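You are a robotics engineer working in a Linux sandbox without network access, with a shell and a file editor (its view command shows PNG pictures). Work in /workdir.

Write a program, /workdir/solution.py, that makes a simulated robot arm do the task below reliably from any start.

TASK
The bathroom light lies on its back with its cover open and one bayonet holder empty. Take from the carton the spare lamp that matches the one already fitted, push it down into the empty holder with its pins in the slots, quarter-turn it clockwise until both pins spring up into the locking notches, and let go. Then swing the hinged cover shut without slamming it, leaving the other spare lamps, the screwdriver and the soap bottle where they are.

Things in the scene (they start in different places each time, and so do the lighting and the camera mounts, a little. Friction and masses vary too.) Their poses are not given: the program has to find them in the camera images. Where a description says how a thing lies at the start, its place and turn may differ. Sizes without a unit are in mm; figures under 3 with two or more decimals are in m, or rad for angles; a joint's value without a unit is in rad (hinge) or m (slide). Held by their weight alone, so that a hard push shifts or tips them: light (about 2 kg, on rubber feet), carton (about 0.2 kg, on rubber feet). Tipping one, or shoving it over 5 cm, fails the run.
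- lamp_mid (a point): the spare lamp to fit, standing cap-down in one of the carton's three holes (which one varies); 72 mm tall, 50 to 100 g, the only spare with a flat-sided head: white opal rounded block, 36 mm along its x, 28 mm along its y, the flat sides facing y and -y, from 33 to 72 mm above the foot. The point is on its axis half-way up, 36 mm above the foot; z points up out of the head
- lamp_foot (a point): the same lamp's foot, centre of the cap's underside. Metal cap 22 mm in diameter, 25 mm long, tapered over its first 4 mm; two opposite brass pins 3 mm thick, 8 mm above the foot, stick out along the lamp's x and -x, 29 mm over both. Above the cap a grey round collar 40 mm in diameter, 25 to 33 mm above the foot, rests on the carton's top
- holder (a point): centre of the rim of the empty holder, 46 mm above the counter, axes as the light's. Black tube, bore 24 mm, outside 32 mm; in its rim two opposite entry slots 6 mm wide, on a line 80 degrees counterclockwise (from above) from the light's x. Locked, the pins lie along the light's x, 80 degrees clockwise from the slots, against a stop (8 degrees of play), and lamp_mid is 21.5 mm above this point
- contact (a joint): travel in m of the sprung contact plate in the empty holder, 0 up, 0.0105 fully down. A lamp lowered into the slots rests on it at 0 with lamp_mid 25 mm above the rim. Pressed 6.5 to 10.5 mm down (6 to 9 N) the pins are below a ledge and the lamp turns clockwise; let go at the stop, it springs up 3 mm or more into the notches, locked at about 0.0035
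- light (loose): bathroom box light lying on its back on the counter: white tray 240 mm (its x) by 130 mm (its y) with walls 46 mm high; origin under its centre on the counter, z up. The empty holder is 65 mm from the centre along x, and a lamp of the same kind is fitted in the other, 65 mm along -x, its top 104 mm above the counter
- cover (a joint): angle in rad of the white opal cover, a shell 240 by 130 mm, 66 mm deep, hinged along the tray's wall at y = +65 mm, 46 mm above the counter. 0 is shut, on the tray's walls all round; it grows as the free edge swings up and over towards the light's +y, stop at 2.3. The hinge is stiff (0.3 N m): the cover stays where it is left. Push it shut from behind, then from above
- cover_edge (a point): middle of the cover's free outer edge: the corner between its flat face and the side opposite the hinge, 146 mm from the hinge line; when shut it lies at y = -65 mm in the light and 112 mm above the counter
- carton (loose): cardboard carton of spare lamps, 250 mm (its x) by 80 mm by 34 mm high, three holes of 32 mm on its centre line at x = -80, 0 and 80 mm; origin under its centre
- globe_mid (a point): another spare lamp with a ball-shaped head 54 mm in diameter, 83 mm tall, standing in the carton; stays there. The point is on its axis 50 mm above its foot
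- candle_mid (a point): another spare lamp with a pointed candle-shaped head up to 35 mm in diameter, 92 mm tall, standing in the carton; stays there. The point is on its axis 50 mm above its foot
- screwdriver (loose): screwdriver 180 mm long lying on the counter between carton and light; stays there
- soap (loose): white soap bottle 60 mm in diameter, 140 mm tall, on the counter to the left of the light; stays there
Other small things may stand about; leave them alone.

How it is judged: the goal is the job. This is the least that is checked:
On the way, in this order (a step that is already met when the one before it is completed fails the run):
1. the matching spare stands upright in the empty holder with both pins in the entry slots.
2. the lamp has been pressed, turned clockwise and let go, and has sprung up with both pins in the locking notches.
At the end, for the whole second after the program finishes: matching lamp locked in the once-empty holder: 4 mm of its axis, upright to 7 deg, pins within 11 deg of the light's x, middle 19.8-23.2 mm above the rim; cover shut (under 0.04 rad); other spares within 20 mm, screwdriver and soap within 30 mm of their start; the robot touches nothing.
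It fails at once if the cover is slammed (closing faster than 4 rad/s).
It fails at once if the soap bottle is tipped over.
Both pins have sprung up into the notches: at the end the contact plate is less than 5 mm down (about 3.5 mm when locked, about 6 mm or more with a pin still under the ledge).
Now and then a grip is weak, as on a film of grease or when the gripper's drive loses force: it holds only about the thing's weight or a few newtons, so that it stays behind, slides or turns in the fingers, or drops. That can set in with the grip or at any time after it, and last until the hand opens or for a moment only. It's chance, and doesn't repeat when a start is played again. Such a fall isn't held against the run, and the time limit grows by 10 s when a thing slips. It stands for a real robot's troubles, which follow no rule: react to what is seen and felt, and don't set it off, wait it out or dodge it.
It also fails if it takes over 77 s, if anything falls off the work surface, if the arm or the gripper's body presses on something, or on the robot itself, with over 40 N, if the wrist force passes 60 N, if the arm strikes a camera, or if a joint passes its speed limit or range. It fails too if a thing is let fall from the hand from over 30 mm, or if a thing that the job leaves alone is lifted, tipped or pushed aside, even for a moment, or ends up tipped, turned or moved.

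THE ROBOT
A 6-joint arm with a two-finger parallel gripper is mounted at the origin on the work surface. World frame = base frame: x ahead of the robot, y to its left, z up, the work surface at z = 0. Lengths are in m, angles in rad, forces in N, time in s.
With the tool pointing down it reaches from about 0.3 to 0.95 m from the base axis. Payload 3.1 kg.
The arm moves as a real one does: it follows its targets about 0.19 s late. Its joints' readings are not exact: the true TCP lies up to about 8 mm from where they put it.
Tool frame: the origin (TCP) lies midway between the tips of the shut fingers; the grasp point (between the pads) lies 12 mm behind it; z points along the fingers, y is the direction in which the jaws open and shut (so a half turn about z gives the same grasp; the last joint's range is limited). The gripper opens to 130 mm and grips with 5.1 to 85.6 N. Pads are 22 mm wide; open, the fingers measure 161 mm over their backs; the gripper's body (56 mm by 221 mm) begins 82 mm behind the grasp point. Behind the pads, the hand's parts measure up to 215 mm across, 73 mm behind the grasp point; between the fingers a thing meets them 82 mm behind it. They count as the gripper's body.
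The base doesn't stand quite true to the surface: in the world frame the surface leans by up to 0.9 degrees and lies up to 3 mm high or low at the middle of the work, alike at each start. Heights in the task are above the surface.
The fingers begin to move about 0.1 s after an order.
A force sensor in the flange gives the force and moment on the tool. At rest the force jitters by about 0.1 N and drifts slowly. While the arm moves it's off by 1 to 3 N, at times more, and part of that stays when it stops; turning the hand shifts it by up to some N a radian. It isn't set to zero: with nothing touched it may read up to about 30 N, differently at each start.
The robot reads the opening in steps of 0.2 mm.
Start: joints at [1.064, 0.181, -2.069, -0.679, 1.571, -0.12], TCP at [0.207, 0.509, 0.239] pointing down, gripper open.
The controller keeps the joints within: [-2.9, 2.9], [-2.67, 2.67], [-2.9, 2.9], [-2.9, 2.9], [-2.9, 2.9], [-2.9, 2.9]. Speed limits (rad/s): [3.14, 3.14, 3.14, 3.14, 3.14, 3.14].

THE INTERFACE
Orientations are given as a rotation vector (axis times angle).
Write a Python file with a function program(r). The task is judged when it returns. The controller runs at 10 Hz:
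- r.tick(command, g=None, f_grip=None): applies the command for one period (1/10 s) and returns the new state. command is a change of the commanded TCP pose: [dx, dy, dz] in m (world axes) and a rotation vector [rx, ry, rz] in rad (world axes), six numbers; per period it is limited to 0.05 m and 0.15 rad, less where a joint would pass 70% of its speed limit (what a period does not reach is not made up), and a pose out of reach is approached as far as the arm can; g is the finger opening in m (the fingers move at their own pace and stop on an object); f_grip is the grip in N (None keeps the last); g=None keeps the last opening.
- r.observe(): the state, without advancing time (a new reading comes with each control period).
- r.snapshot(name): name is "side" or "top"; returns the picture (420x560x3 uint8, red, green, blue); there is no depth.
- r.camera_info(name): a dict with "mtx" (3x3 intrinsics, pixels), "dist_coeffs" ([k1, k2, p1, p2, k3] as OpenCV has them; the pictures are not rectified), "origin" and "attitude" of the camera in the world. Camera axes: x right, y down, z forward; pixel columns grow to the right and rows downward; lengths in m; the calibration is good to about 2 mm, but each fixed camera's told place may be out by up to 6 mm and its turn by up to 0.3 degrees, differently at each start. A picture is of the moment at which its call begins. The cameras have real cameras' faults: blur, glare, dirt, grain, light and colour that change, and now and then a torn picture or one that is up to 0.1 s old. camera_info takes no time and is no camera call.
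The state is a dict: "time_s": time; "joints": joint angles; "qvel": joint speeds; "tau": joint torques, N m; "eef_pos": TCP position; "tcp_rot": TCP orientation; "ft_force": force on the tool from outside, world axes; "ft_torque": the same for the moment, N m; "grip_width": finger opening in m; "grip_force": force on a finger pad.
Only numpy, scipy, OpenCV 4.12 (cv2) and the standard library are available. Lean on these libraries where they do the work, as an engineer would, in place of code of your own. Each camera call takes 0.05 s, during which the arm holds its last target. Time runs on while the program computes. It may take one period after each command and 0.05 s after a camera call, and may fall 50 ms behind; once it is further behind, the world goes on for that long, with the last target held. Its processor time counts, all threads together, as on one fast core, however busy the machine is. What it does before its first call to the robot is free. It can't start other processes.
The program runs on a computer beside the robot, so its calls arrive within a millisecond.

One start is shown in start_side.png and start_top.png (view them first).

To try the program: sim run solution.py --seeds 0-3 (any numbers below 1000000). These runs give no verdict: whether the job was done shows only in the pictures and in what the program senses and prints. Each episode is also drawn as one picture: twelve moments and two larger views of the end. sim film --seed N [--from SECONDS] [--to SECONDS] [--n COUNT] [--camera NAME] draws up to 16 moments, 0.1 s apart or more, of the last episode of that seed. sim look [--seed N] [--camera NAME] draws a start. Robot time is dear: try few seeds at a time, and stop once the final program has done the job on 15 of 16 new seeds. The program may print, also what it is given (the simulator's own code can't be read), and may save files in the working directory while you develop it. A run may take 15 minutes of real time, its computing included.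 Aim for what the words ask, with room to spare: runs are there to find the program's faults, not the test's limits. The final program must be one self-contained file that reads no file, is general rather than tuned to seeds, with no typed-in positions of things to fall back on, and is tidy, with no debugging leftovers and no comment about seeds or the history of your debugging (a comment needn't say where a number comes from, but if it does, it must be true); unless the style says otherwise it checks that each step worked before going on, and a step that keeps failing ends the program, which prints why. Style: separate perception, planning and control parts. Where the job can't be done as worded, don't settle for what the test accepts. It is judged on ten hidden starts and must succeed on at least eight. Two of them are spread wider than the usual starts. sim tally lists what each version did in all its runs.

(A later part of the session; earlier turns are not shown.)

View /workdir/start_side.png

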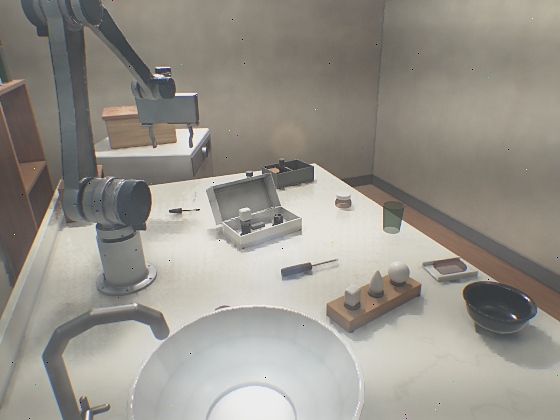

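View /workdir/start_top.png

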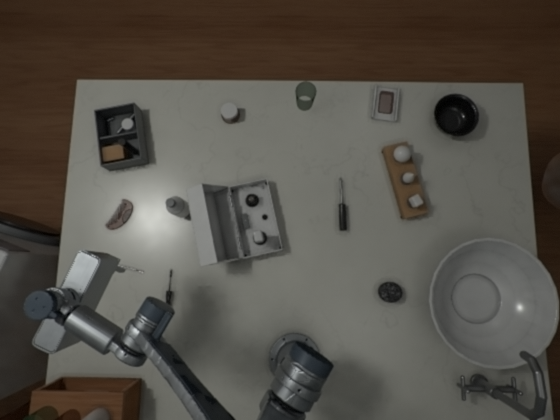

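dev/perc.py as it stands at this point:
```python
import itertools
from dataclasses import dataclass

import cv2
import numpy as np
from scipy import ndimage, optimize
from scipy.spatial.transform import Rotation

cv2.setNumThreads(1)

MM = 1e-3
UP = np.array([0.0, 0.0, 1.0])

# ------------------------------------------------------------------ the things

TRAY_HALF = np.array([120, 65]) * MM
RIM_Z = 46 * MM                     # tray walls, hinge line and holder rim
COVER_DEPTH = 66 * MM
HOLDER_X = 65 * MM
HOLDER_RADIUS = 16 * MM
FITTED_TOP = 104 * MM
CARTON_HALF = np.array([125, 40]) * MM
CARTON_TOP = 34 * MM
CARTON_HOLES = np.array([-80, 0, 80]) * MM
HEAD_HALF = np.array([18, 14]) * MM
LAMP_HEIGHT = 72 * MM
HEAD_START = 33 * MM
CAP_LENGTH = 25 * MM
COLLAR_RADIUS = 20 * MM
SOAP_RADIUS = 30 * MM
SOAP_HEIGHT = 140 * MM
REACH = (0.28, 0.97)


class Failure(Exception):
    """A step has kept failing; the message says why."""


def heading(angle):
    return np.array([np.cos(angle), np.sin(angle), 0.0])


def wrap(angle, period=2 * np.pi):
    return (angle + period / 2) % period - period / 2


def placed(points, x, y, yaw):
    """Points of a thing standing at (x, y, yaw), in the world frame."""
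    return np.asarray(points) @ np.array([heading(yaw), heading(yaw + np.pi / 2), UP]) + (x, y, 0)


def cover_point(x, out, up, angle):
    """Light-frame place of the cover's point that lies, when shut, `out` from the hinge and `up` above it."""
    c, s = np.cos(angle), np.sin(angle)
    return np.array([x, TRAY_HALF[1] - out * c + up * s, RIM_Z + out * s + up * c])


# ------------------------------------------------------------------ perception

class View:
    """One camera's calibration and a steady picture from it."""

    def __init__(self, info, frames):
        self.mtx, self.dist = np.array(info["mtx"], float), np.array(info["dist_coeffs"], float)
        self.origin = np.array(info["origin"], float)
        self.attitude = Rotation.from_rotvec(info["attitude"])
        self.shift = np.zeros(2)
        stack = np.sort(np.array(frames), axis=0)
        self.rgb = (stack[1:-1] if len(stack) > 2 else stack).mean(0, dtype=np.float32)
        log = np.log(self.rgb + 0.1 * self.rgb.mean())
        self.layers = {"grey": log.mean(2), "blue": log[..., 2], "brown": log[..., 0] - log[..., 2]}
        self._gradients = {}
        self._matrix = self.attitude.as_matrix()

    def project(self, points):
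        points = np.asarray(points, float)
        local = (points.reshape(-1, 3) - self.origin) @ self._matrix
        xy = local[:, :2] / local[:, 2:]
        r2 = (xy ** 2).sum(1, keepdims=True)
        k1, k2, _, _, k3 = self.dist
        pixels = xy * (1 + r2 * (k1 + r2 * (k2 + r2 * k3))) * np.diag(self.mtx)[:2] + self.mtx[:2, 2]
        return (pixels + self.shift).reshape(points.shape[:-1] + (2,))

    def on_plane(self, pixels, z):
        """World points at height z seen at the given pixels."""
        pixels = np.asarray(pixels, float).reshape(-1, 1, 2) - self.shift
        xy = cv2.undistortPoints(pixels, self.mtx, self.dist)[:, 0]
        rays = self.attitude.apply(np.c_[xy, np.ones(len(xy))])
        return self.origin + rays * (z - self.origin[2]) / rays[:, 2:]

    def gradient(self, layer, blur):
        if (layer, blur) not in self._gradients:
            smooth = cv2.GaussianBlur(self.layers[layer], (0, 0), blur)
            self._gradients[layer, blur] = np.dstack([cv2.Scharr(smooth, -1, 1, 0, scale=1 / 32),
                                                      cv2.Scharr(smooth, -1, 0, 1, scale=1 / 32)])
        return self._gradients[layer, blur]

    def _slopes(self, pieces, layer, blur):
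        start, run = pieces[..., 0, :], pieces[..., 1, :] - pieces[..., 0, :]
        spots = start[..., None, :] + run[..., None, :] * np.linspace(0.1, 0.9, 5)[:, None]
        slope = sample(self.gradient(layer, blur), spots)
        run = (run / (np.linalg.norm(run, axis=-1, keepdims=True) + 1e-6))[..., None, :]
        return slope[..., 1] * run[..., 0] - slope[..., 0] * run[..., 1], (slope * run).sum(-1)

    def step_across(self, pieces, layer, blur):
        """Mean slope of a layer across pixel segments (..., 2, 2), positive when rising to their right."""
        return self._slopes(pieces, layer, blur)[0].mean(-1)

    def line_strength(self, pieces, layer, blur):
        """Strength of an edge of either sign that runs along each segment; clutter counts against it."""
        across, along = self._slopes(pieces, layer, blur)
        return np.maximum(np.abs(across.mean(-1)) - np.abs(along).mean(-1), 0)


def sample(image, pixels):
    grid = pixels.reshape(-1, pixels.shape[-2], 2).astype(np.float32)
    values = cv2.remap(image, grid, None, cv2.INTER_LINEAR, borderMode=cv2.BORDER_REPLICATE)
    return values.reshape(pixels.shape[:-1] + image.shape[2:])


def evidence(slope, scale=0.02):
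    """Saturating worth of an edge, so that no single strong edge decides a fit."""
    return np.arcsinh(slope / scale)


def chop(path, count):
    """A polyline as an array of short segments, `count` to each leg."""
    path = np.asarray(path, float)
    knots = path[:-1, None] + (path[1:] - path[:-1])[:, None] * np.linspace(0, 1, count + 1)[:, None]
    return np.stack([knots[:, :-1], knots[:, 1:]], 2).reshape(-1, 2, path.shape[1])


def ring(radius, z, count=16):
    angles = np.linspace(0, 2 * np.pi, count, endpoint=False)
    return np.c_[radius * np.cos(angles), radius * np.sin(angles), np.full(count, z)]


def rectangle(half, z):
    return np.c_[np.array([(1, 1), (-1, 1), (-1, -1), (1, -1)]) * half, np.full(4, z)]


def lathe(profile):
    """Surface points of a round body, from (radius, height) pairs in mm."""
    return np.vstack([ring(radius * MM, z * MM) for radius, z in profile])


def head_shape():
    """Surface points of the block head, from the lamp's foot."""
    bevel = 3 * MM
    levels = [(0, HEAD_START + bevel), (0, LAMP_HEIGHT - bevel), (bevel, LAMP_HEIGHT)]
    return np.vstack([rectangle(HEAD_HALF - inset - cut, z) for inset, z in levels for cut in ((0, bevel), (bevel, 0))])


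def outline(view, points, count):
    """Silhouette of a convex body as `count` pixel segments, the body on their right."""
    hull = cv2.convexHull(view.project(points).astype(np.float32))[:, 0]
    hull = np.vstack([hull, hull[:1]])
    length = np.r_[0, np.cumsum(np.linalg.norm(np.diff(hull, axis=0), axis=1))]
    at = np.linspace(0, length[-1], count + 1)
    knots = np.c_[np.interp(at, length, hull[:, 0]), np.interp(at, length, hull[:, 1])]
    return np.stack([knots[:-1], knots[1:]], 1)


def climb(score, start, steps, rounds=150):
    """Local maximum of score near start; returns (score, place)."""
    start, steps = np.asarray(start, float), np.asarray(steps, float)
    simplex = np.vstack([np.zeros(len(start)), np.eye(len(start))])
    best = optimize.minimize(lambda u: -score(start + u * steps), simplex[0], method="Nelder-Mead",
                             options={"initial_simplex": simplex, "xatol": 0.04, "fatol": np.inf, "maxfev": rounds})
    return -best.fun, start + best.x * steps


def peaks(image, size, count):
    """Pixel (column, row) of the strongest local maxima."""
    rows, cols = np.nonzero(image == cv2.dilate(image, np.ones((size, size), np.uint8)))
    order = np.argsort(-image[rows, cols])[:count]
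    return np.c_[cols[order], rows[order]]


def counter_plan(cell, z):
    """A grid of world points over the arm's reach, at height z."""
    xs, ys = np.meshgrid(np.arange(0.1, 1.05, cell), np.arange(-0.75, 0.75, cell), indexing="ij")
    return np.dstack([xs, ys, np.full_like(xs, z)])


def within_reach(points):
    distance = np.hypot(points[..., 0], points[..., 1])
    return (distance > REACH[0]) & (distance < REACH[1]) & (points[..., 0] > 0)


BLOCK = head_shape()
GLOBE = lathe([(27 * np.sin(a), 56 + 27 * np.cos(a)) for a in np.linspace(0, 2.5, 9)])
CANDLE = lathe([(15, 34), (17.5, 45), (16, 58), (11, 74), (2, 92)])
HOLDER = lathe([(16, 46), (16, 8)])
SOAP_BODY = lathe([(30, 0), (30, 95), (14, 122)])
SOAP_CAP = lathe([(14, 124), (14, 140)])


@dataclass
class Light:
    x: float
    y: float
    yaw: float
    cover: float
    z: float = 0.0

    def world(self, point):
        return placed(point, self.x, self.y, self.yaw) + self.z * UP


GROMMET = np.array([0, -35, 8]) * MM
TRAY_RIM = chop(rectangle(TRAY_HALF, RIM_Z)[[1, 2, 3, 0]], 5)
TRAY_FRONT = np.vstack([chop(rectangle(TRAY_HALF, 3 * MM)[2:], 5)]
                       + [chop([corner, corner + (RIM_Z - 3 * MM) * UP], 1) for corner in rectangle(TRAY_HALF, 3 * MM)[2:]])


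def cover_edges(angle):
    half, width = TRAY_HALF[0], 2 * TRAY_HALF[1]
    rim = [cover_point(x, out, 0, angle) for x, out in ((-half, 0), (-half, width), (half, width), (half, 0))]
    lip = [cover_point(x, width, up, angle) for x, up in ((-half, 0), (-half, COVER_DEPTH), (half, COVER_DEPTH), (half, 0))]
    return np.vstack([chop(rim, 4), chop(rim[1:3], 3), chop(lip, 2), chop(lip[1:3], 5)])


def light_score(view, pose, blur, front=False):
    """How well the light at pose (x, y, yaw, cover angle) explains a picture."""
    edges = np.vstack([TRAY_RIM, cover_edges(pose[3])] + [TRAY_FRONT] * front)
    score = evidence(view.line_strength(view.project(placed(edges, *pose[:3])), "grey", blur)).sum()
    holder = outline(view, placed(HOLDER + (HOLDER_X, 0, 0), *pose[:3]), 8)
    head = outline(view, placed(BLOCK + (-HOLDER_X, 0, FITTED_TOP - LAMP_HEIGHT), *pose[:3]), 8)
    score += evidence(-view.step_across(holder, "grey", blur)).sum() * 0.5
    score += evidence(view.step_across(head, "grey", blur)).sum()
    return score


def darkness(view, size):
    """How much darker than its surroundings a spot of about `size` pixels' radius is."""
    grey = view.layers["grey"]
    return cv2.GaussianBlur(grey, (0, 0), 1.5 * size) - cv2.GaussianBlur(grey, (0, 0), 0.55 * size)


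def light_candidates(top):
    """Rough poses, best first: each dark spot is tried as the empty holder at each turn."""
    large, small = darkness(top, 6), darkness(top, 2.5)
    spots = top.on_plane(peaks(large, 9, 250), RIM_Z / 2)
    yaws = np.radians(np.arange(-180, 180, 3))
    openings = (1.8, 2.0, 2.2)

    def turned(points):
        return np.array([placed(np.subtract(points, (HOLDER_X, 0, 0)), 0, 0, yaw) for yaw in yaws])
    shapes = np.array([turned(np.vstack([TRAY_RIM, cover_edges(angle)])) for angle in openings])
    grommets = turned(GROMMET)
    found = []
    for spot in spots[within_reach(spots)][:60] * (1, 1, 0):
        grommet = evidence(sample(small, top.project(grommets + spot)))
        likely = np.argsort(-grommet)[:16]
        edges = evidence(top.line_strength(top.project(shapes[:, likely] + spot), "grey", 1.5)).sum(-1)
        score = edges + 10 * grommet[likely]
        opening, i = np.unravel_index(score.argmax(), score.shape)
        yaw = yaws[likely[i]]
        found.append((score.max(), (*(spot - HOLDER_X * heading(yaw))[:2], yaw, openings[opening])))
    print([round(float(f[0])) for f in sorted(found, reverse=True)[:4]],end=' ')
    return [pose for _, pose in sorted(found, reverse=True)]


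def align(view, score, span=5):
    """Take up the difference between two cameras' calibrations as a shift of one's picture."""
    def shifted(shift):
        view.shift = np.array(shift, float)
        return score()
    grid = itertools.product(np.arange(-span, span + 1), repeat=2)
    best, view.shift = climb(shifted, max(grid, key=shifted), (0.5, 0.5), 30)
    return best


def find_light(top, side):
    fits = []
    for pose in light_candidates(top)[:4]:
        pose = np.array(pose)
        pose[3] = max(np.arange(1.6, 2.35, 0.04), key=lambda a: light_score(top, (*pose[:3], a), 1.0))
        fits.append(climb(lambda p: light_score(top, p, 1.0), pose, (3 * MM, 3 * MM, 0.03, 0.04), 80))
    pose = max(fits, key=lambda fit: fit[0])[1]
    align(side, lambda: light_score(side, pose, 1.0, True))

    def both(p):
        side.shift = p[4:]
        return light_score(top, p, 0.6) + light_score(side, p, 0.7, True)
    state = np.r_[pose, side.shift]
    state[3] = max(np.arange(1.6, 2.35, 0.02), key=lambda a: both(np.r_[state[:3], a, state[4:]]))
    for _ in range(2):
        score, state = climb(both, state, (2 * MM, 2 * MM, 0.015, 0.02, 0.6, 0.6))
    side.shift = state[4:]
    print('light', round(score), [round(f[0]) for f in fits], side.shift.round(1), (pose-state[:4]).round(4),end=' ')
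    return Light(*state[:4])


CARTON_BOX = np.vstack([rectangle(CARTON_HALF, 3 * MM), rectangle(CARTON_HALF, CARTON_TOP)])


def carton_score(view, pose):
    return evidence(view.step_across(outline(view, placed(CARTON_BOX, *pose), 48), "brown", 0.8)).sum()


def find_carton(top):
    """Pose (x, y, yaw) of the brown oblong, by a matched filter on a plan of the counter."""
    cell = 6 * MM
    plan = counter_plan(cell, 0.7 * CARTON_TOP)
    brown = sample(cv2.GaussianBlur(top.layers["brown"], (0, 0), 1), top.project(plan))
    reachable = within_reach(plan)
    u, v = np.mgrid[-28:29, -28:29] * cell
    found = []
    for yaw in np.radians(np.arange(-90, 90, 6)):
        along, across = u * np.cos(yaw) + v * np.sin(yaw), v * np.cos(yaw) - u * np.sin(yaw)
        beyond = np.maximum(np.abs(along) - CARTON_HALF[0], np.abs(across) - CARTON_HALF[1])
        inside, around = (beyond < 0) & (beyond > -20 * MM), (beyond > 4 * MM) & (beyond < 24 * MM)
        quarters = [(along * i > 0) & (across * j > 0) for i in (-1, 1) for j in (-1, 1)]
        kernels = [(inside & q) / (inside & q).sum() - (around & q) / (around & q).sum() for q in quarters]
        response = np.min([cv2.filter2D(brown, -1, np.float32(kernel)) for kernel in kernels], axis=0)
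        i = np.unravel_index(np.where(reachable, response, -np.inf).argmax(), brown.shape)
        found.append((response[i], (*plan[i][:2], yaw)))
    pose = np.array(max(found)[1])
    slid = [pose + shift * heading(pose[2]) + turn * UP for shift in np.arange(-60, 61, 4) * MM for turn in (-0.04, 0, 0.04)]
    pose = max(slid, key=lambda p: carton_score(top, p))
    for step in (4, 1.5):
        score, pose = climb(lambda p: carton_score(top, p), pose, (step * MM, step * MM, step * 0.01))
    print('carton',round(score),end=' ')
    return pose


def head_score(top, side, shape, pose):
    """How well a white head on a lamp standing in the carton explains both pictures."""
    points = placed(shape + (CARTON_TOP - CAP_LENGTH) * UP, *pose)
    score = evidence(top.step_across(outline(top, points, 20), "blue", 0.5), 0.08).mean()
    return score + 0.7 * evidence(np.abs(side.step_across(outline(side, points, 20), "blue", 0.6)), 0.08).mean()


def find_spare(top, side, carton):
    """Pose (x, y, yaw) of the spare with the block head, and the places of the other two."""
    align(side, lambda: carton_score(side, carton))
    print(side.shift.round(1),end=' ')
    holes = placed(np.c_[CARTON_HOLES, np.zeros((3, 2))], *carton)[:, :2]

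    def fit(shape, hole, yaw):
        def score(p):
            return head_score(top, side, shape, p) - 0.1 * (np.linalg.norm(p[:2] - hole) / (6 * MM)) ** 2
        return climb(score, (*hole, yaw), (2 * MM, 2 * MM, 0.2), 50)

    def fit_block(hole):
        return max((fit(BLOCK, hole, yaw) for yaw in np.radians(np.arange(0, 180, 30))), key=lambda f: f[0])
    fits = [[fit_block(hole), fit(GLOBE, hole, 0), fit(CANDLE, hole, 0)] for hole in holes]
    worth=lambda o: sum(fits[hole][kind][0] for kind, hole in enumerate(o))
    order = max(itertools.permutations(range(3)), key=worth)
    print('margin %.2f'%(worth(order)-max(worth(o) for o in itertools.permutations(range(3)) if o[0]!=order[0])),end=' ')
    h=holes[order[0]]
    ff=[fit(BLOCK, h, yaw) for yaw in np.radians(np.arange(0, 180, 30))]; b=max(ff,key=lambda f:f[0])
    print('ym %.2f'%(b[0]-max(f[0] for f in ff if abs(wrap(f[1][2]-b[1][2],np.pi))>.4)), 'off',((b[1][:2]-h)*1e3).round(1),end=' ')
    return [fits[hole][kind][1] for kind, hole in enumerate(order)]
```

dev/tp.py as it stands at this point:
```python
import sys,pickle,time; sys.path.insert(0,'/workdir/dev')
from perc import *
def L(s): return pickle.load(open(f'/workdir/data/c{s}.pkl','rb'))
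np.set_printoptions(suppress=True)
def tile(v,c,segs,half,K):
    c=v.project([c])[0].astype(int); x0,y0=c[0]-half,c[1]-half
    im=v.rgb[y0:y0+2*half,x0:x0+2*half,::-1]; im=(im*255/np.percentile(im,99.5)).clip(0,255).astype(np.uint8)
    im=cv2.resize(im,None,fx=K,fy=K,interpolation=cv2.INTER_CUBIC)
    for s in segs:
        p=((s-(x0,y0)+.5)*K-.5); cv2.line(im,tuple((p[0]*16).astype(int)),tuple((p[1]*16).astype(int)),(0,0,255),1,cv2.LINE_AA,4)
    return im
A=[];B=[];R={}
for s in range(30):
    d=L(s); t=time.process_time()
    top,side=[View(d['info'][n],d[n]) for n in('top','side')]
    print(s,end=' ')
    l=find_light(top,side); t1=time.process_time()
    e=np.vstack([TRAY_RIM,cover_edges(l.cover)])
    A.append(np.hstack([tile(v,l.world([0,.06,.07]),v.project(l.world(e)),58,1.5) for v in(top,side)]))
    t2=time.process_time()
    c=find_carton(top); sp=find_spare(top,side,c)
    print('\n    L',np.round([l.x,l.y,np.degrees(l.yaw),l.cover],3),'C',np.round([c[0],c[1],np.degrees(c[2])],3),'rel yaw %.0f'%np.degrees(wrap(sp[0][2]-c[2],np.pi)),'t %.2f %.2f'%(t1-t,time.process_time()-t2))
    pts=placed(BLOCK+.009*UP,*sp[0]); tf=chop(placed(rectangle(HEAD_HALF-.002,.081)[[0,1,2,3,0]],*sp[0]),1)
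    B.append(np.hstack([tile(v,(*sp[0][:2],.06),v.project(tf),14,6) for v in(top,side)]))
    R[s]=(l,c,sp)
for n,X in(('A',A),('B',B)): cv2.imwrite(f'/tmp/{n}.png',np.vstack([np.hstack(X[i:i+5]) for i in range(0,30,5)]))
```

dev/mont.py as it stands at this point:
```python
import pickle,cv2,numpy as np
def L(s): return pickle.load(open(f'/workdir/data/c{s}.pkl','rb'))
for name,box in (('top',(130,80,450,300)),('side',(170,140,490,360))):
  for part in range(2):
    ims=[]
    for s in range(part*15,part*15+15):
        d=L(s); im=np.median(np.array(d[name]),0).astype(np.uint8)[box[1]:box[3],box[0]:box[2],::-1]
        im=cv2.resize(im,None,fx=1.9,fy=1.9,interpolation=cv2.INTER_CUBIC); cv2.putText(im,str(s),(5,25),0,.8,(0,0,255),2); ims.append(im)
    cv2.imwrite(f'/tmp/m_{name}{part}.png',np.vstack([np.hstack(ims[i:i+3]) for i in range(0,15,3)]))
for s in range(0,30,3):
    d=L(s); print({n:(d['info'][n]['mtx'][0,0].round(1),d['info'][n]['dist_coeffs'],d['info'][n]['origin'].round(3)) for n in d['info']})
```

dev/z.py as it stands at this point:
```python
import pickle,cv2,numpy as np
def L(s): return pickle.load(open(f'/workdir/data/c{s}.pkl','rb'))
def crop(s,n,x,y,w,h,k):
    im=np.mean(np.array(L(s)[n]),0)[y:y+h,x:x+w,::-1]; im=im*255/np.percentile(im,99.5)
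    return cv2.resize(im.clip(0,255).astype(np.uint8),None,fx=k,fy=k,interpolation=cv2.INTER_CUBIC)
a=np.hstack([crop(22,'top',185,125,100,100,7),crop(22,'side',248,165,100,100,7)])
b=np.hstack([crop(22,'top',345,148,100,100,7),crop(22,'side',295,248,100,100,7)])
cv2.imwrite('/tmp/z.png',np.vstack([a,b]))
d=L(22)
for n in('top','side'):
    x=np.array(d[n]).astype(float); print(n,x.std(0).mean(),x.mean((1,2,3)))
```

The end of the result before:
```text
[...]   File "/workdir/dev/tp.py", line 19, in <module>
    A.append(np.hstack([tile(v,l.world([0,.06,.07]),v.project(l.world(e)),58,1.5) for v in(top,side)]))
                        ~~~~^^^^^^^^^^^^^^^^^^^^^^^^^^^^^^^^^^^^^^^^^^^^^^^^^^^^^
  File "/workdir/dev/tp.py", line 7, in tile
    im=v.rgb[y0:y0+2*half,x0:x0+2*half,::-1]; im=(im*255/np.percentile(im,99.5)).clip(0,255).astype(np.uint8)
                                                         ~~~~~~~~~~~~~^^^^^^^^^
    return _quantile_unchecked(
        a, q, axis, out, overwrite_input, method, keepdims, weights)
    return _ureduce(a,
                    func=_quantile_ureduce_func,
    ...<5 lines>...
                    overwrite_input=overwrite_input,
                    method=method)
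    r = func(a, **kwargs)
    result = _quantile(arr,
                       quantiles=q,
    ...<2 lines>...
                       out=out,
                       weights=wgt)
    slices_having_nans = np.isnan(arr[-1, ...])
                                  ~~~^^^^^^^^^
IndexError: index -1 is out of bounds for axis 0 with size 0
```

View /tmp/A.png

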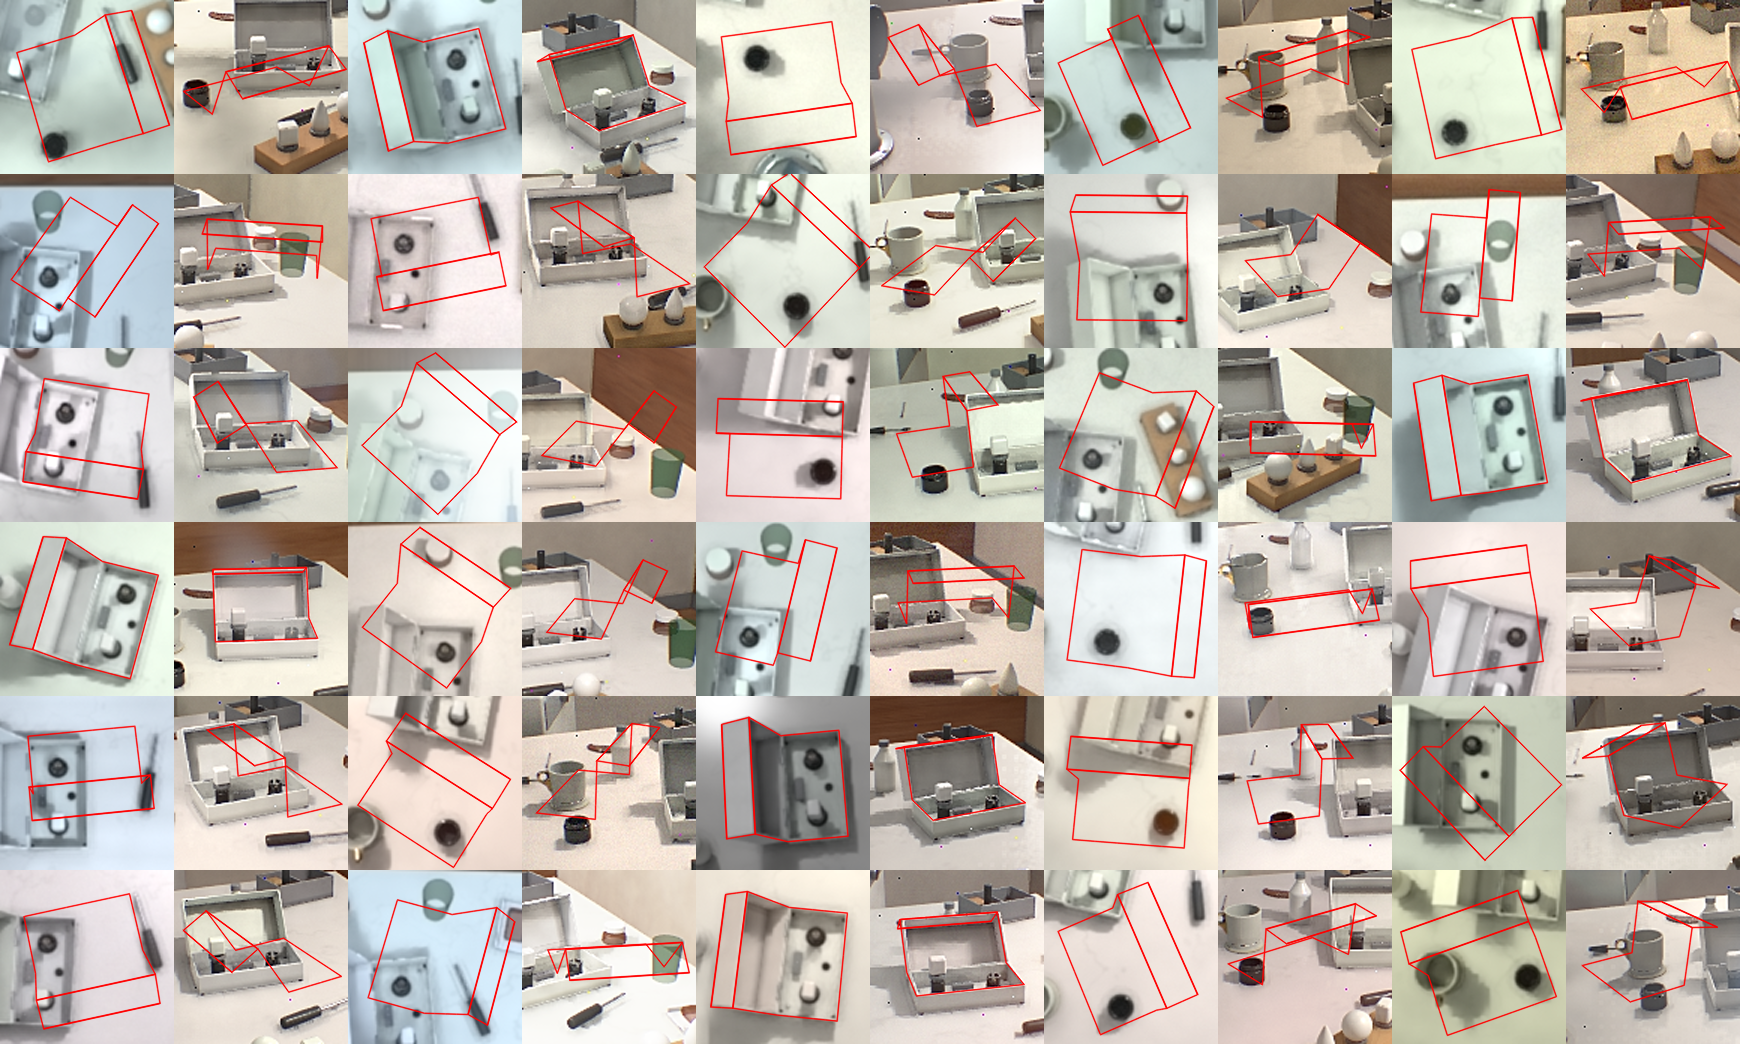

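```bash
cd /workdir; python3 - <<'E'
s=open('dev/perc.py').read()
a=s.index('def light_candidates'); b=s.index('def align')
s=s[:a]+'''def light_candidates(top, count):
    """Rough poses, best first, from the tray's rim and fittings on a plan of the counter at each turn."""
    cell = 4 * MM
    large, small = darkness(top, 6), darkness(top, 2.5)
    cues = [(cv2.GaussianBlur(top.layers["grey"], (0, 0), 0.8), RIM_Z), (evidence(large), RIM_Z / 2),
            (evidence(small), GROMMET[2]), (evidence(-darkness(top, 5)), FITTED_TOP - 10 * MM)]
    plans = np.dstack([sample(image, top.project(counter_plan(cell, z))) for image, z in cues])
    plan = counter_plan(cell, 0)
    size = plan.shape[1::-1]
    best, turn = np.zeros(plan.shape[:2], np.float32), np.zeros(plan.shape[:2])

    def at(image, x, y):
        return np.roll(image, (-round(x / cell), -round(y / cell)), (0, 1))
    for yaw in np.radians(np.arange(-90, 91, 3)):
        warp = cv2.getRotationMatrix2D((size[0] / 2, size[1] / 2), -np.degrees(yaw), 1)
        grey, holder, grommet, head = cv2.split(cv2.warpAffine(plans, warp, size, borderMode=cv2.BORDER_REPLICATE))
        dx, dy = cv2.Sobel(grey, -1, 0, 1, scale=1 / 8), cv2.Sobel(grey, -1, 1, 0, scale=1 / 8)
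        walls = []
        for across, along, piece, whole in ((dy, dx, (1, 9), (1, 53)), (dx, dy, (9, 1), (25, 1))):
            line = np.abs(cv2.blur(across, piece)) - cv2.blur(np.abs(along), piece)
            walls.append(cv2.dilate(cv2.blur(evidence(np.maximum(line, 0)), whole), np.ones((3, 3))))
        parts = [at(walls[0], 0, y) for y in (-TRAY_HALF[1], TRAY_HALF[1])]
        parts += [at(walls[1], x, 0) for x in (-TRAY_HALF[0], TRAY_HALF[0])]
        parts += [at(holder, HOLDER_X, 0), at(grommet, *GROMMET[:2]), at(head, -HOLDER_X, 0)]
        score = sum(np.sqrt(np.maximum(part, 0)) for part in parts)
        score = cv2.warpAffine(score, warp, size, flags=cv2.INTER_LINEAR | cv2.WARP_INVERSE_MAP)
        turn[score > best] = yaw
        best = np.maximum(best, score)
    best[~within_reach(plan)] = 0
    print([round(float(best[r,c]),1) for c,r in peaks(best,11,4)],end=' ')
    return [(*plan[row, col, :2], turn[row, col], 2.0) for col, row in peaks(best, 11, count)]


'''+s[b:]
s=s.replace("light_candidates(top)[:4]","light_candidates(top, 6)")
open('dev/perc.py','w').write(s)
E
OMP_NUM_THREADS=1 python3 dev/tp.py 2>&1 | tail -64 | sed 's/carton.*margin/margin/'
```

```text
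0 [9.6, 9.2, 9.2, 9.0] light 214 [85, 53, 21, 58, 43, 35] [-2.  -0.5] [ 0.0004  0.0006  0.0012 -0.0097] margin 1.18 ym 0.68 off [-0.  -1.3] 
    L [  0.499   0.136 -14.072   2.059] C [ 0.46  -0.176 21.121] rel yaw -25 t 0.67 0.52
1 [9.9, 9.5, 9.1, 8.8] light 209 [78, 51, 52, 56, 48, 29] [2.8 1.4] [-0.0005  0.     -0.0049 -0.009 ] margin 1.09 ym 0.72 off [ 0.8 -0.5] 
    L [ 0.611  0.049 13.231  2.112] C [ 0.426 -0.209  9.512] rel yaw 4 t 0.63 0.52
2 [11.1, 10.2, 10.1, 9.9] light 253 [116, 54, 53, 58, 52, 57] [-1.2 -2. ] [ 0.0008  0.0004 -0.0031 -0.0147] margin 1.23 ym 0.52 off [ 0.7 -1. ] 
    L [  0.524   0.146 -11.921   2.135] C [  0.448  -0.382 -14.386] rel yaw -18 t 0.65 0.50
3 [11.4, 10.2, 9.1, 9.1] light 246 [102, 56, 46, 25, 38, 32] [0.7 2. ] [-0.0001 -0.0004 -0.0039  0.0062] margin 1.10 ym 0.47 off [ 1.9 -0.2] 
    L [ 0.562 -0.01   1.878  2.116] C [  0.472  -0.305 -25.641] rel yaw -1 t 0.63 0.62
4 [10.4, 10.2, 9.6, 8.8] light 211 [78, 54, 58, 49, 32, 42] [ 1.7 -1. ] [-0.0007 -0.0013 -0.0151  0.0463] margin 1.19 ym 0.52 off [ 0.  -0.8] 
    L [  0.643   0.017 -11.522   1.924] C [ 0.423 -0.199 -2.11 ] rel yaw -4 t 0.80 0.53
5 [11.1, 9.6, 9.2, 9.1] light 240 [103, 45, 45, 45, 49, 33] [-0.8 -2. ] [-0.0006  0.0005 -0.0062 -0.0089] margin 0.88 ym 0.50 off [-0.2  1.1] 
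    L [ 0.649  0.067 -6.223  2.183] C [  0.376  -0.195 -26.147] rel yaw -14 t 0.67 0.52
6 [10.2, 10.2, 9.9, 9.3] light 194 [49, 67, 50, 23, 34, 37] [ 1.9 -1.3] [ 0.0002  0.0003  0.0048 -0.0163] margin 0.99 ym 0.46 off [ 0.1 -1. ] 
    L [ 0.424  0.097 -4.484  2.203] C [ 0.505 -0.215 -2.856] rel yaw 20 t 0.69 0.52
7 [12.0, 11.3, 9.8, 9.7] light 207 [95, 58, 51, 46, 51, 36] [-0.7 -1.7] [ 0.0001  0.0003 -0.0086 -0.0165] margin 0.97 ym 0.45 off [ 2.  -0.3] 
    L [ 0.568  0.14  -7.616  2.204] C [ 0.576 -0.17   4.272] rel yaw -16 t 0.64 0.53
8 [11.4, 9.8, 9.5, 9.3] light 212 [99, 55, 29, 52, 35, 74] [-0.4  0.1] [-0.0004 -0.0003 -0.0029  0.0074] margin 0.71 ym 0.44 off [-1.1 -1. ] 
    L [0.537 0.131 7.734 2.185] C [ 0.547 -0.354 -9.894] rel yaw -16 t 0.66 0.52
9 [10.0, 9.2, 9.0, 9.0] light 236 [90, 44, 49, 68, 51, 53] [-2.9 -0.8] [ 0.0017  0.0007 -0.002  -0.0117] margin 0.92 ym 0.54 off [-0.1 -0.5] 
    L [0.638 0.091 7.529 2.126] C [ 0.576 -0.311 -9.786] rel yaw -25 t 0.64 0.50
10 [11.7, 9.7, 9.7, 8.9] light 222 [102, 53, 28, 41, 49, 41] [-1.3 -2.5] [ 0.0002  0.0004  0.0035 -0.0121] margin 1.11 ym 0.52 off [ 0.  -0.9] 
    L [  0.635   0.056 -10.305   2.174] C [ 0.56  -0.41  -9.669] rel yaw -9 t 0.65 0.50
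11 [9.2, 7.8, 7.6, 7.6] light 76 [45, 37, 22, 47, 65, 33] [0.9 2.5] [ 0.0001 -0.0067  0.005   1.0556] margin 0.66 ym 0.31 off [-0.1  0.1] 
    L [0.619 0.565 0.534 1.543] C [  0.542  -0.364 -36.639] rel yaw -0 t 0.65 0.51
12 [11.7, 10.0, 9.6, 8.9] light 233 [105, 60, 45, 33, 27, 49] [-2.8 -0.8] [ 0.0005  0.0003  0.0048 -0.0036] margin 1.18 ym 0.39 off [ 0.6 -1.3] 
    L [ 0.473  0.051 -9.163  2.053] C [ 0.526 -0.292 10.602] rel yaw 5 t 0.62 0.51
13 [10.7, 9.6, 9.3, 9.1] light 236 [103, 56, 40, 39, 46, 30] [-1.9 -0.8] [-0.0001  0.0004 -0.0037 -0.009 ] margin 0.91 ym 0.45 off [2.1 0.9] 
    L [ 0.543  0.051 -6.976  2.084] C [ 0.603 -0.146 19.181] rel yaw 18 t 0.66 0.53
14 [11.1, 9.8, 9.4, 9.4] light 228 [104, 53, 49, 50, 27, 48] [0.5 2.4] [-0.0002  0.0001 -0.0058 -0.0068] margin 0.78 ym 0.51 off [ 2.9 -0.9] 
    L [ 0.455 -0.003 10.857  1.973] C [ 0.656 -0.198 13.042] rel yaw -30 t 0.66 0.52
15 [11.5, 10.1, 9.4, 9.0] light 205 [97, 58, 50, 40, 44, 41] [0.4 0.1] [ 0.0002 -0.0008  0.0083  0.0037] margin 0.62 ym 0.43 off [ 1.3 -0.1] 
    L [  0.517   0.191 -13.834   2.072] C [ 0.599 -0.332 19.585] rel yaw 17 t 0.67 0.51
16 [10.7, 10.0, 8.9, 8.9] light 204 [83, 61, 20, 35, 38, 64] [-0.3 -1.8] [-0.0002 -0.0006  0.0071 -0.0004] margin 1.17 ym 0.67 off [-0.8 -2.3] 
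    L [ 0.55   0.122 -3.9    1.877] C [ 0.434 -0.214 23.752] rel yaw 15 t 0.68 0.51
17 [11.1, 9.7, 9.4, 9.4] light 246 [104, 30, 53, 33, 41, 45] [ 1.1 -0.4] [-0.0007  0.0009  0.0009 -0.0132] margin 1.09 ym 0.54 off [-0.1 -0.4] 
    L [ 0.561  0.122 -3.86   1.985] C [ 0.529 -0.28  14.791] rel yaw 7 t 0.65 0.50
18 [9.8, 9.6, 9.6, 8.5] light 179 [38, 41, 72, 45, 30, 22] [ 0.6 -2.8] [-0.0002 -0.0004  0.006  -0.0139] margin 1.09 ym 0.48 off [ 1.  -1.3] 
    L [  0.594   0.056 -11.72    1.913] C [  0.46   -0.393 -29.036] rel yaw 11 t 0.66 0.51
19 [11.5, 10.1, 10.1, 9.2] light 192 [99, 59, 64, 47, 45, 29] [-0.2  1.8] [ 0.0002 -0.0001  0.0006 -0.008 ] margin 0.80 ym 0.36 off [ 1.  -1.5] 
    L [  0.438   0.151 -12.062   2.215] C [  0.52   -0.261 -14.113] rel yaw -7 t 0.62 0.50
20 [11.7, 9.7, 9.6, 9.4] light 217 [102, 48, 55, 28, 56, 36] [-0.3 -0.1] [-0.0017 -0.0016 -0.0172  0.0218] margin 0.80 ym 0.48 off [-0.8 -0.1] 
    L [0.49  0.082 1.816 1.925] C [  0.475  -0.44  -10.431] rel yaw -9 t 0.64 0.49
21 [12.0, 10.6, 9.6, 9.5] light 253 [114, 43, 51, 65, 39, 42] [-0.9  1.5] [-0.0003 -0.0002 -0.0058  0.0002] margin 0.82 ym 0.36 off [ 1.  -0.5] 
    L [  0.59    0.042 -12.318   1.995] C [  0.577  -0.363 -10.396] rel yaw 6 t 0.61 0.50
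22 [12.0, 11.1, 9.6, 9.3] light 247 [118, 58, 60, 48, 43, 48] [-0.1 -2.3] [ 0.0001 -0.0005  0.0021  0.016 ] margin 1.04 ym 0.50 off [ 2.3 -0.3] 
    L [0.58  0.145 3.758 1.926] C [ 0.521 -0.32  10.071] rel yaw -25 t 0.60 0.49
23 [11.2, 9.9, 9.1, 8.8] light 233 [102, 57, 45, 29, 42, 36] [-2.3  1.1] [-0.0001 -0.0003  0.0013 -0.0032] margin 0.93 ym 0.43 off [ 1.  -1.4] 
    L [  0.516   0.055 -11.127   1.955] C [  0.511  -0.359 -17.938] rel yaw -3 t 0.62 0.51
24 [11.3, 10.3, 9.5, 9.4] light 259 [108, 48, 57, 70, 43, 38] [2.3 2.4] [ 0.0007  0.0003 -0.0063  0.004 ] margin 1.21 ym 0.46 off [ 0.5 -0.1] 
    L [0.429 0.12  0.089 2.   ] C [  0.484  -0.314 -33.121] rel yaw -7 t 0.67 0.51
25 [11.3, 9.8, 9.3, 9.2] light 216 [100, 54, 49, 45, 48, 38] [ 0.9 -3.3] [-0.0001  0.0009 -0.0043 -0.0143] margin 0.72 ym 0.70 off [ 0.6 -1.4] 
    L [ 0.414  0.122 -3.595  2.148] C [  0.409  -0.299 -13.708] rel yaw 17 t 0.67 0.53
26 [10.5, 9.7, 9.5, 9.5] light 192 [88, 32, 54, 54, 46, 33] [ 1.2 -1.3] [-0.0002 -0.0009 -0.0079  0.0053] margin 0.97 ym 0.48 off [0.6 0.1] 
    L [0.581 0.042 6.638 1.933] C [ 0.594 -0.348  0.071] rel yaw -8 t 0.66 0.52
27 [11.0, 10.6, 9.3, 9.2] light 202 [59, 90, 13, 53, 34, 22] [-2.6  0.5] [ 0.0001  0.0001  0.0002 -0.0025] margin 0.87 ym 0.46 off [ 2.1 -0.7] 
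    L [ 0.455  0.082 -4.659  2.224] C [  0.598  -0.347 -28.311] rel yaw -17 t 0.65 0.53
28 [11.5, 10.0, 9.1, 9.0] light 208 [97, 56, 57, 40, 19, 36] [1.4 0.2] [-0.0003 -0.0004 -0.003   0.0062] margin 0.44 ym 0.41 off [ 1.1 -0.7] 
    L [  0.59    0.123 -12.729   2.226] C [ 0.386 -0.253 29.786] rel yaw 18 t 0.66 0.52
29 [11.5, 10.0, 9.8, 9.5] light 225 [113, 55, 50, 63, 47, 41] [ 1.5 -0.3] [-0.0004 -0.0002 -0.     -0.0101] margin 1.01 ym 0.39 off [ 1.6 -0.7] 
    L [ 0.512  0.062 -6.96   2.133] C [  0.424  -0.401 -33.118] rel yaw 5 t 0.64 0.52
```

```bash
cd /workdir; python3 - <<'E'
s=open('dev/perc.py').read()
s=s.replace('''        self._gradients = {}
''','''        self.layers["grey"] = level_contrast(self.layers["grey"])
        self._gradients = {}
''')
s=s.replace('''def sample(image''','''def level_contrast(image):
    """The image's detail at a common contrast, so that glare and shade weigh alike."""
    detail = image - cv2.GaussianBlur(image, (0, 0), 15)
    fine = np.abs(cv2.GaussianBlur(image, (0, 0), 1) - cv2.GaussianBlur(image, (0, 0), 3))
    return detail * 0.03 / (cv2.GaussianBlur(fine, (0, 0), 15) + 0.008)


def sample(image''')
open('dev/perc.py','w').write(s)
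E
cat > dev/mean.py <<'E'
import sys,pickle,time; sys.path.insert(0,'/workdir/dev')
from perc import *
def L(s): return pickle.load(open(f'/workdir/data/c{s}.pkl','rb'))
acc={}
for s in range(30):
    d=L(s); top,side=[View(d['info'][n],d[n]) for n in('top','side')]
    l=find_light(top,side); print(s,np.round([l.x,l.y,np.degrees(l.yaw),l.cover],3))
    for z in (.008,.046):
        xs,ys=np.meshgrid(np.arange(-140,140,.25)*MM,np.arange(80,-80,-.25)*MM)
        acc.setdefault(z,[]).append(sample(top.layers['grey'],top.project(l.world(np.dstack([xs,ys,xs*0+z])))))
o=[]
for z in acc:
    m=np.median(acc[z],0); m=cv2.cvtColor(cv2.normalize(m,None,0,255,cv2.NORM_MINMAX).astype(np.uint8),cv2.COLOR_GRAY2BGR)
    for x in range(-140,140,10):
        for y in range(-80,80,10): cv2.circle(m,((x+140)*4,(80-y)*4),2 if x%50==0 and y%50==0 else 1,(0,0,255),-1)
    o.append(m)
cv2.imwrite('/tmp/z.png',np.vstack(o))
E
OMP_NUM_THREADS=1 python3 dev/mean.py | cut -c1-175
```

View /tmp/z.png

```text
[9.1, 7.8, 7.8, 7.5] light 159 [76, 38, 36, 33, 18, 31] [-1.9  0.3] [-0.0002 -0.0005  0.0041  0.0043] 0 [  0.5     0.137 -13.93    2.044]
[8.5, 8.0, 7.4, 7.3] light 143 [61, 34, 33, 33, 30, 28] [4.2 1.1] [-0.001  -0.0002 -0.0121 -0.0034] 1 [ 0.606  0.049 13.074  2.106]
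[9.2, 8.6, 7.9, 7.9] light 175 [85, 39, 39, 32, 38, 24] [-1.2 -1.5] [ 0.0007  0.0002  0.0017 -0.0054] 2 [  0.524   0.146 -12.114   2.133]
[9.5, 8.5, 7.5, 7.5] light 166 [78, 32, 31, 20, 20, 23] [0.5 1.8] [-0.0005 -0.0002 -0.0044  0.0015] 3 [ 0.563 -0.011  1.925  2.12 ]
[8.8, 7.9, 7.6, 7.2] light 138 [59, 37, 36, 15, 31, 21] [1.9 0.1] [ 0.      0.0001 -0.0037 -0.0093] 4 [  0.642   0.015 -12.174   1.983]
[9.2, 7.8, 7.7, 7.5] light 166 [74, 30, 34, 35, 34, 29] [-0.8 -2. ] [-0.0004  0.0003 -0.0047 -0.01  ] 5 [ 0.649  0.067 -6.209  2.183]
[8.9, 8.3, 8.0, 7.5] light 146 [57, 34, 15, 32, 26, 42] [ 1.8 -1.4] [-0.      0.0003  0.0022 -0.0128] 6 [ 0.424  0.096 -4.431  2.208]
[9.8, 8.1, 8.0, 7.7] light 133 [64, 31, 33, 35, 46, 31] [-0.9 -1.8] [-0.0006  0.0004 -0.0073 -0.0133] 7 [ 0.568  0.14  -7.877  2.211]
[9.6, 8.2, 7.6, 7.5] light 155 [74, 18, 25, 32, 30, 27] [-0.4  0.2] [-0.0002 -0.0005 -0.0023  0.0107] 8 [0.538 0.131 7.838 2.185]
[8.5, 7.9, 7.4, 7.2] light 167 [70, 41, 31, 26, 31, 11] [-3.8 -0.6] [-0.0003  0.0002 -0.0017 -0.0044] 9 [0.642 0.091 7.648 2.127]
[9.7, 8.1, 7.6, 7.6] light 156 [72, 40, 31, 17, 20, 30] [-1.4 -2.5] [ 0.0001  0.0002  0.0006 -0.0134] 10 [  0.635   0.056 -10.421   2.18 ]
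[8.0, 7.5, 7.2, 7.1] light 57 [48, 36, 28, 21, 30, 57] [0.9 2.4] [-0.0011 -0.006  -0.0096  1.0356] 11 [0.619 0.564 0.777 1.562]
[9.6, 8.0, 8.0, 7.7] light 160 [75, 29, 38, 19, 37, 29] [-2.8 -0.7] [ 0.001   0.0001  0.0074 -0.0035] 12 [ 0.473  0.051 -9.235  2.049]
[9.0, 8.1, 7.5, 7.4] light 163 [79, 39, 34, 25, 17, 22] [-1.6 -0.6] [-0.0004  0.     -0.0016 -0.0048] 13 [ 0.543  0.051 -7.157  2.084]
[9.1, 8.0, 8.0, 7.9] light 165 [77, 31, 18, 33, 33, 33] [0.6 2.4] [-0.0001 -0.0003 -0.004  -0.0056] 14 [ 4.5500e-01 -2.0000e-03  1.0865e+01  1.9710e+00]
[9.4, 8.0, 8.0, 7.8] light 150 [70, 36, 35, 32, 9, 28] [0.4 0. ] [ 0.0001 -0.0006  0.0062  0.0035] 15 [  0.517   0.192 -13.758   2.062]
[9.0, 7.9, 7.5, 7.3] light 153 [68, 38, 8, 22, 13, 21] [-0.2 -1.8] [-0.     -0.0004 -0.0021 -0.0064] 16 [ 0.55   0.121 -4.391  1.986]
[9.3, 7.9, 7.9, 7.5] light 169 [77, 30, 41, 18, 29, 41] [ 1.1 -0.4] [-0.0004  0.0002 -0.001  -0.0024] 17 [ 0.561  0.122 -3.754  1.98 ]
[8.4, 8.1, 7.7, 7.6] light 139 [60, 30, 35, 25, 15, 18] [ 0.7 -2.8] [-0.0004 -0.0008  0.007  -0.0067] 18 [  0.594   0.056 -11.945   1.916]
[9.7, 8.2, 8.1, 7.9] light 141 [74, 43, 35, 33, 34, 19] [-0.2  2.6] [-0.0003 -0.0003 -0.0032 -0.0017] 19 [  0.438   0.151 -11.996   2.214]
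[9.7, 7.5, 7.5, 7.4] light 146 [75, 15, 32, 33, 37, 22] [0.1 1.8] [-0.0013 -0.0009 -0.0084 -0.0007] 20 [0.49  0.081 1.505 1.957]
[9.5, 8.3, 7.7, 7.7] light 161 [73, 30, 17, 30, 31, 26] [-1.6  1.7] [-0.     -0.0002  0.0001 -0.0008] 21 [  0.59    0.042 -12.71    1.998]
[9.7, 7.9, 7.6, 7.4] light 164 [79, 32, 29, 31, 24, 25] [ 0.2 -0.7] [ 0.0002 -0.0008  0.0016  0.0093] 22 [0.58  0.146 3.786 1.93 ]
[9.5, 7.7, 7.6, 7.6] light 164 [78, 32, 35, 36, 32, 17] [-2.4  1.1] [-0.0001 -0.0004  0.001  -0.0029] 23 [  0.516   0.055 -11.145   1.957]
[9.4, 8.0, 7.4, 7.2] light 185 [81, 32, 31, 29, 24, 27] [2.1 1.7] [-0.0002 -0.0004 -0.001   0.0059] 24 [0.429 0.12  0.068 2.005]
[9.6, 7.9, 7.8, 7.4] light 152 [75, 34, 33, 31, 33, 34] [ 1.  -3.2] [ 0.0002  0.0017 -0.001  -0.0255] 25 [ 0.414  0.122 -3.868  2.159]
[9.0, 8.1, 8.0, 7.9] light 147 [71, 20, 40, 29, 28, 39] [1.4 0.2] [-0.0008 -0.     -0.0126 -0.0079] 26 [0.582 0.041 6.805 1.953]
[9.1, 7.7, 7.7, 7.7] light 148 [70, 26, 9, 24, 34, 25] [-2.   1.3] [ 0.      0.      0.0001 -0.0002] 27 [ 0.455  0.082 -4.636  2.223]
[9.4, 8.0, 7.8, 7.8] light 146 [69, 36, 41, 16, 35, 16] [1.  0.8] [-0.     -0.0004  0.0068  0.0003] 28 [  0.589   0.124 -13.867   2.223]
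[9.5, 8.4, 8.0, 7.3] light 169 [83, 29, 31, 43, 17, 30] [ 1.5 -0.3] [-0.0003 -0.0002 -0.0002 -0.006 ] 29 [ 0.512  0.061 -6.998  2.134]
```

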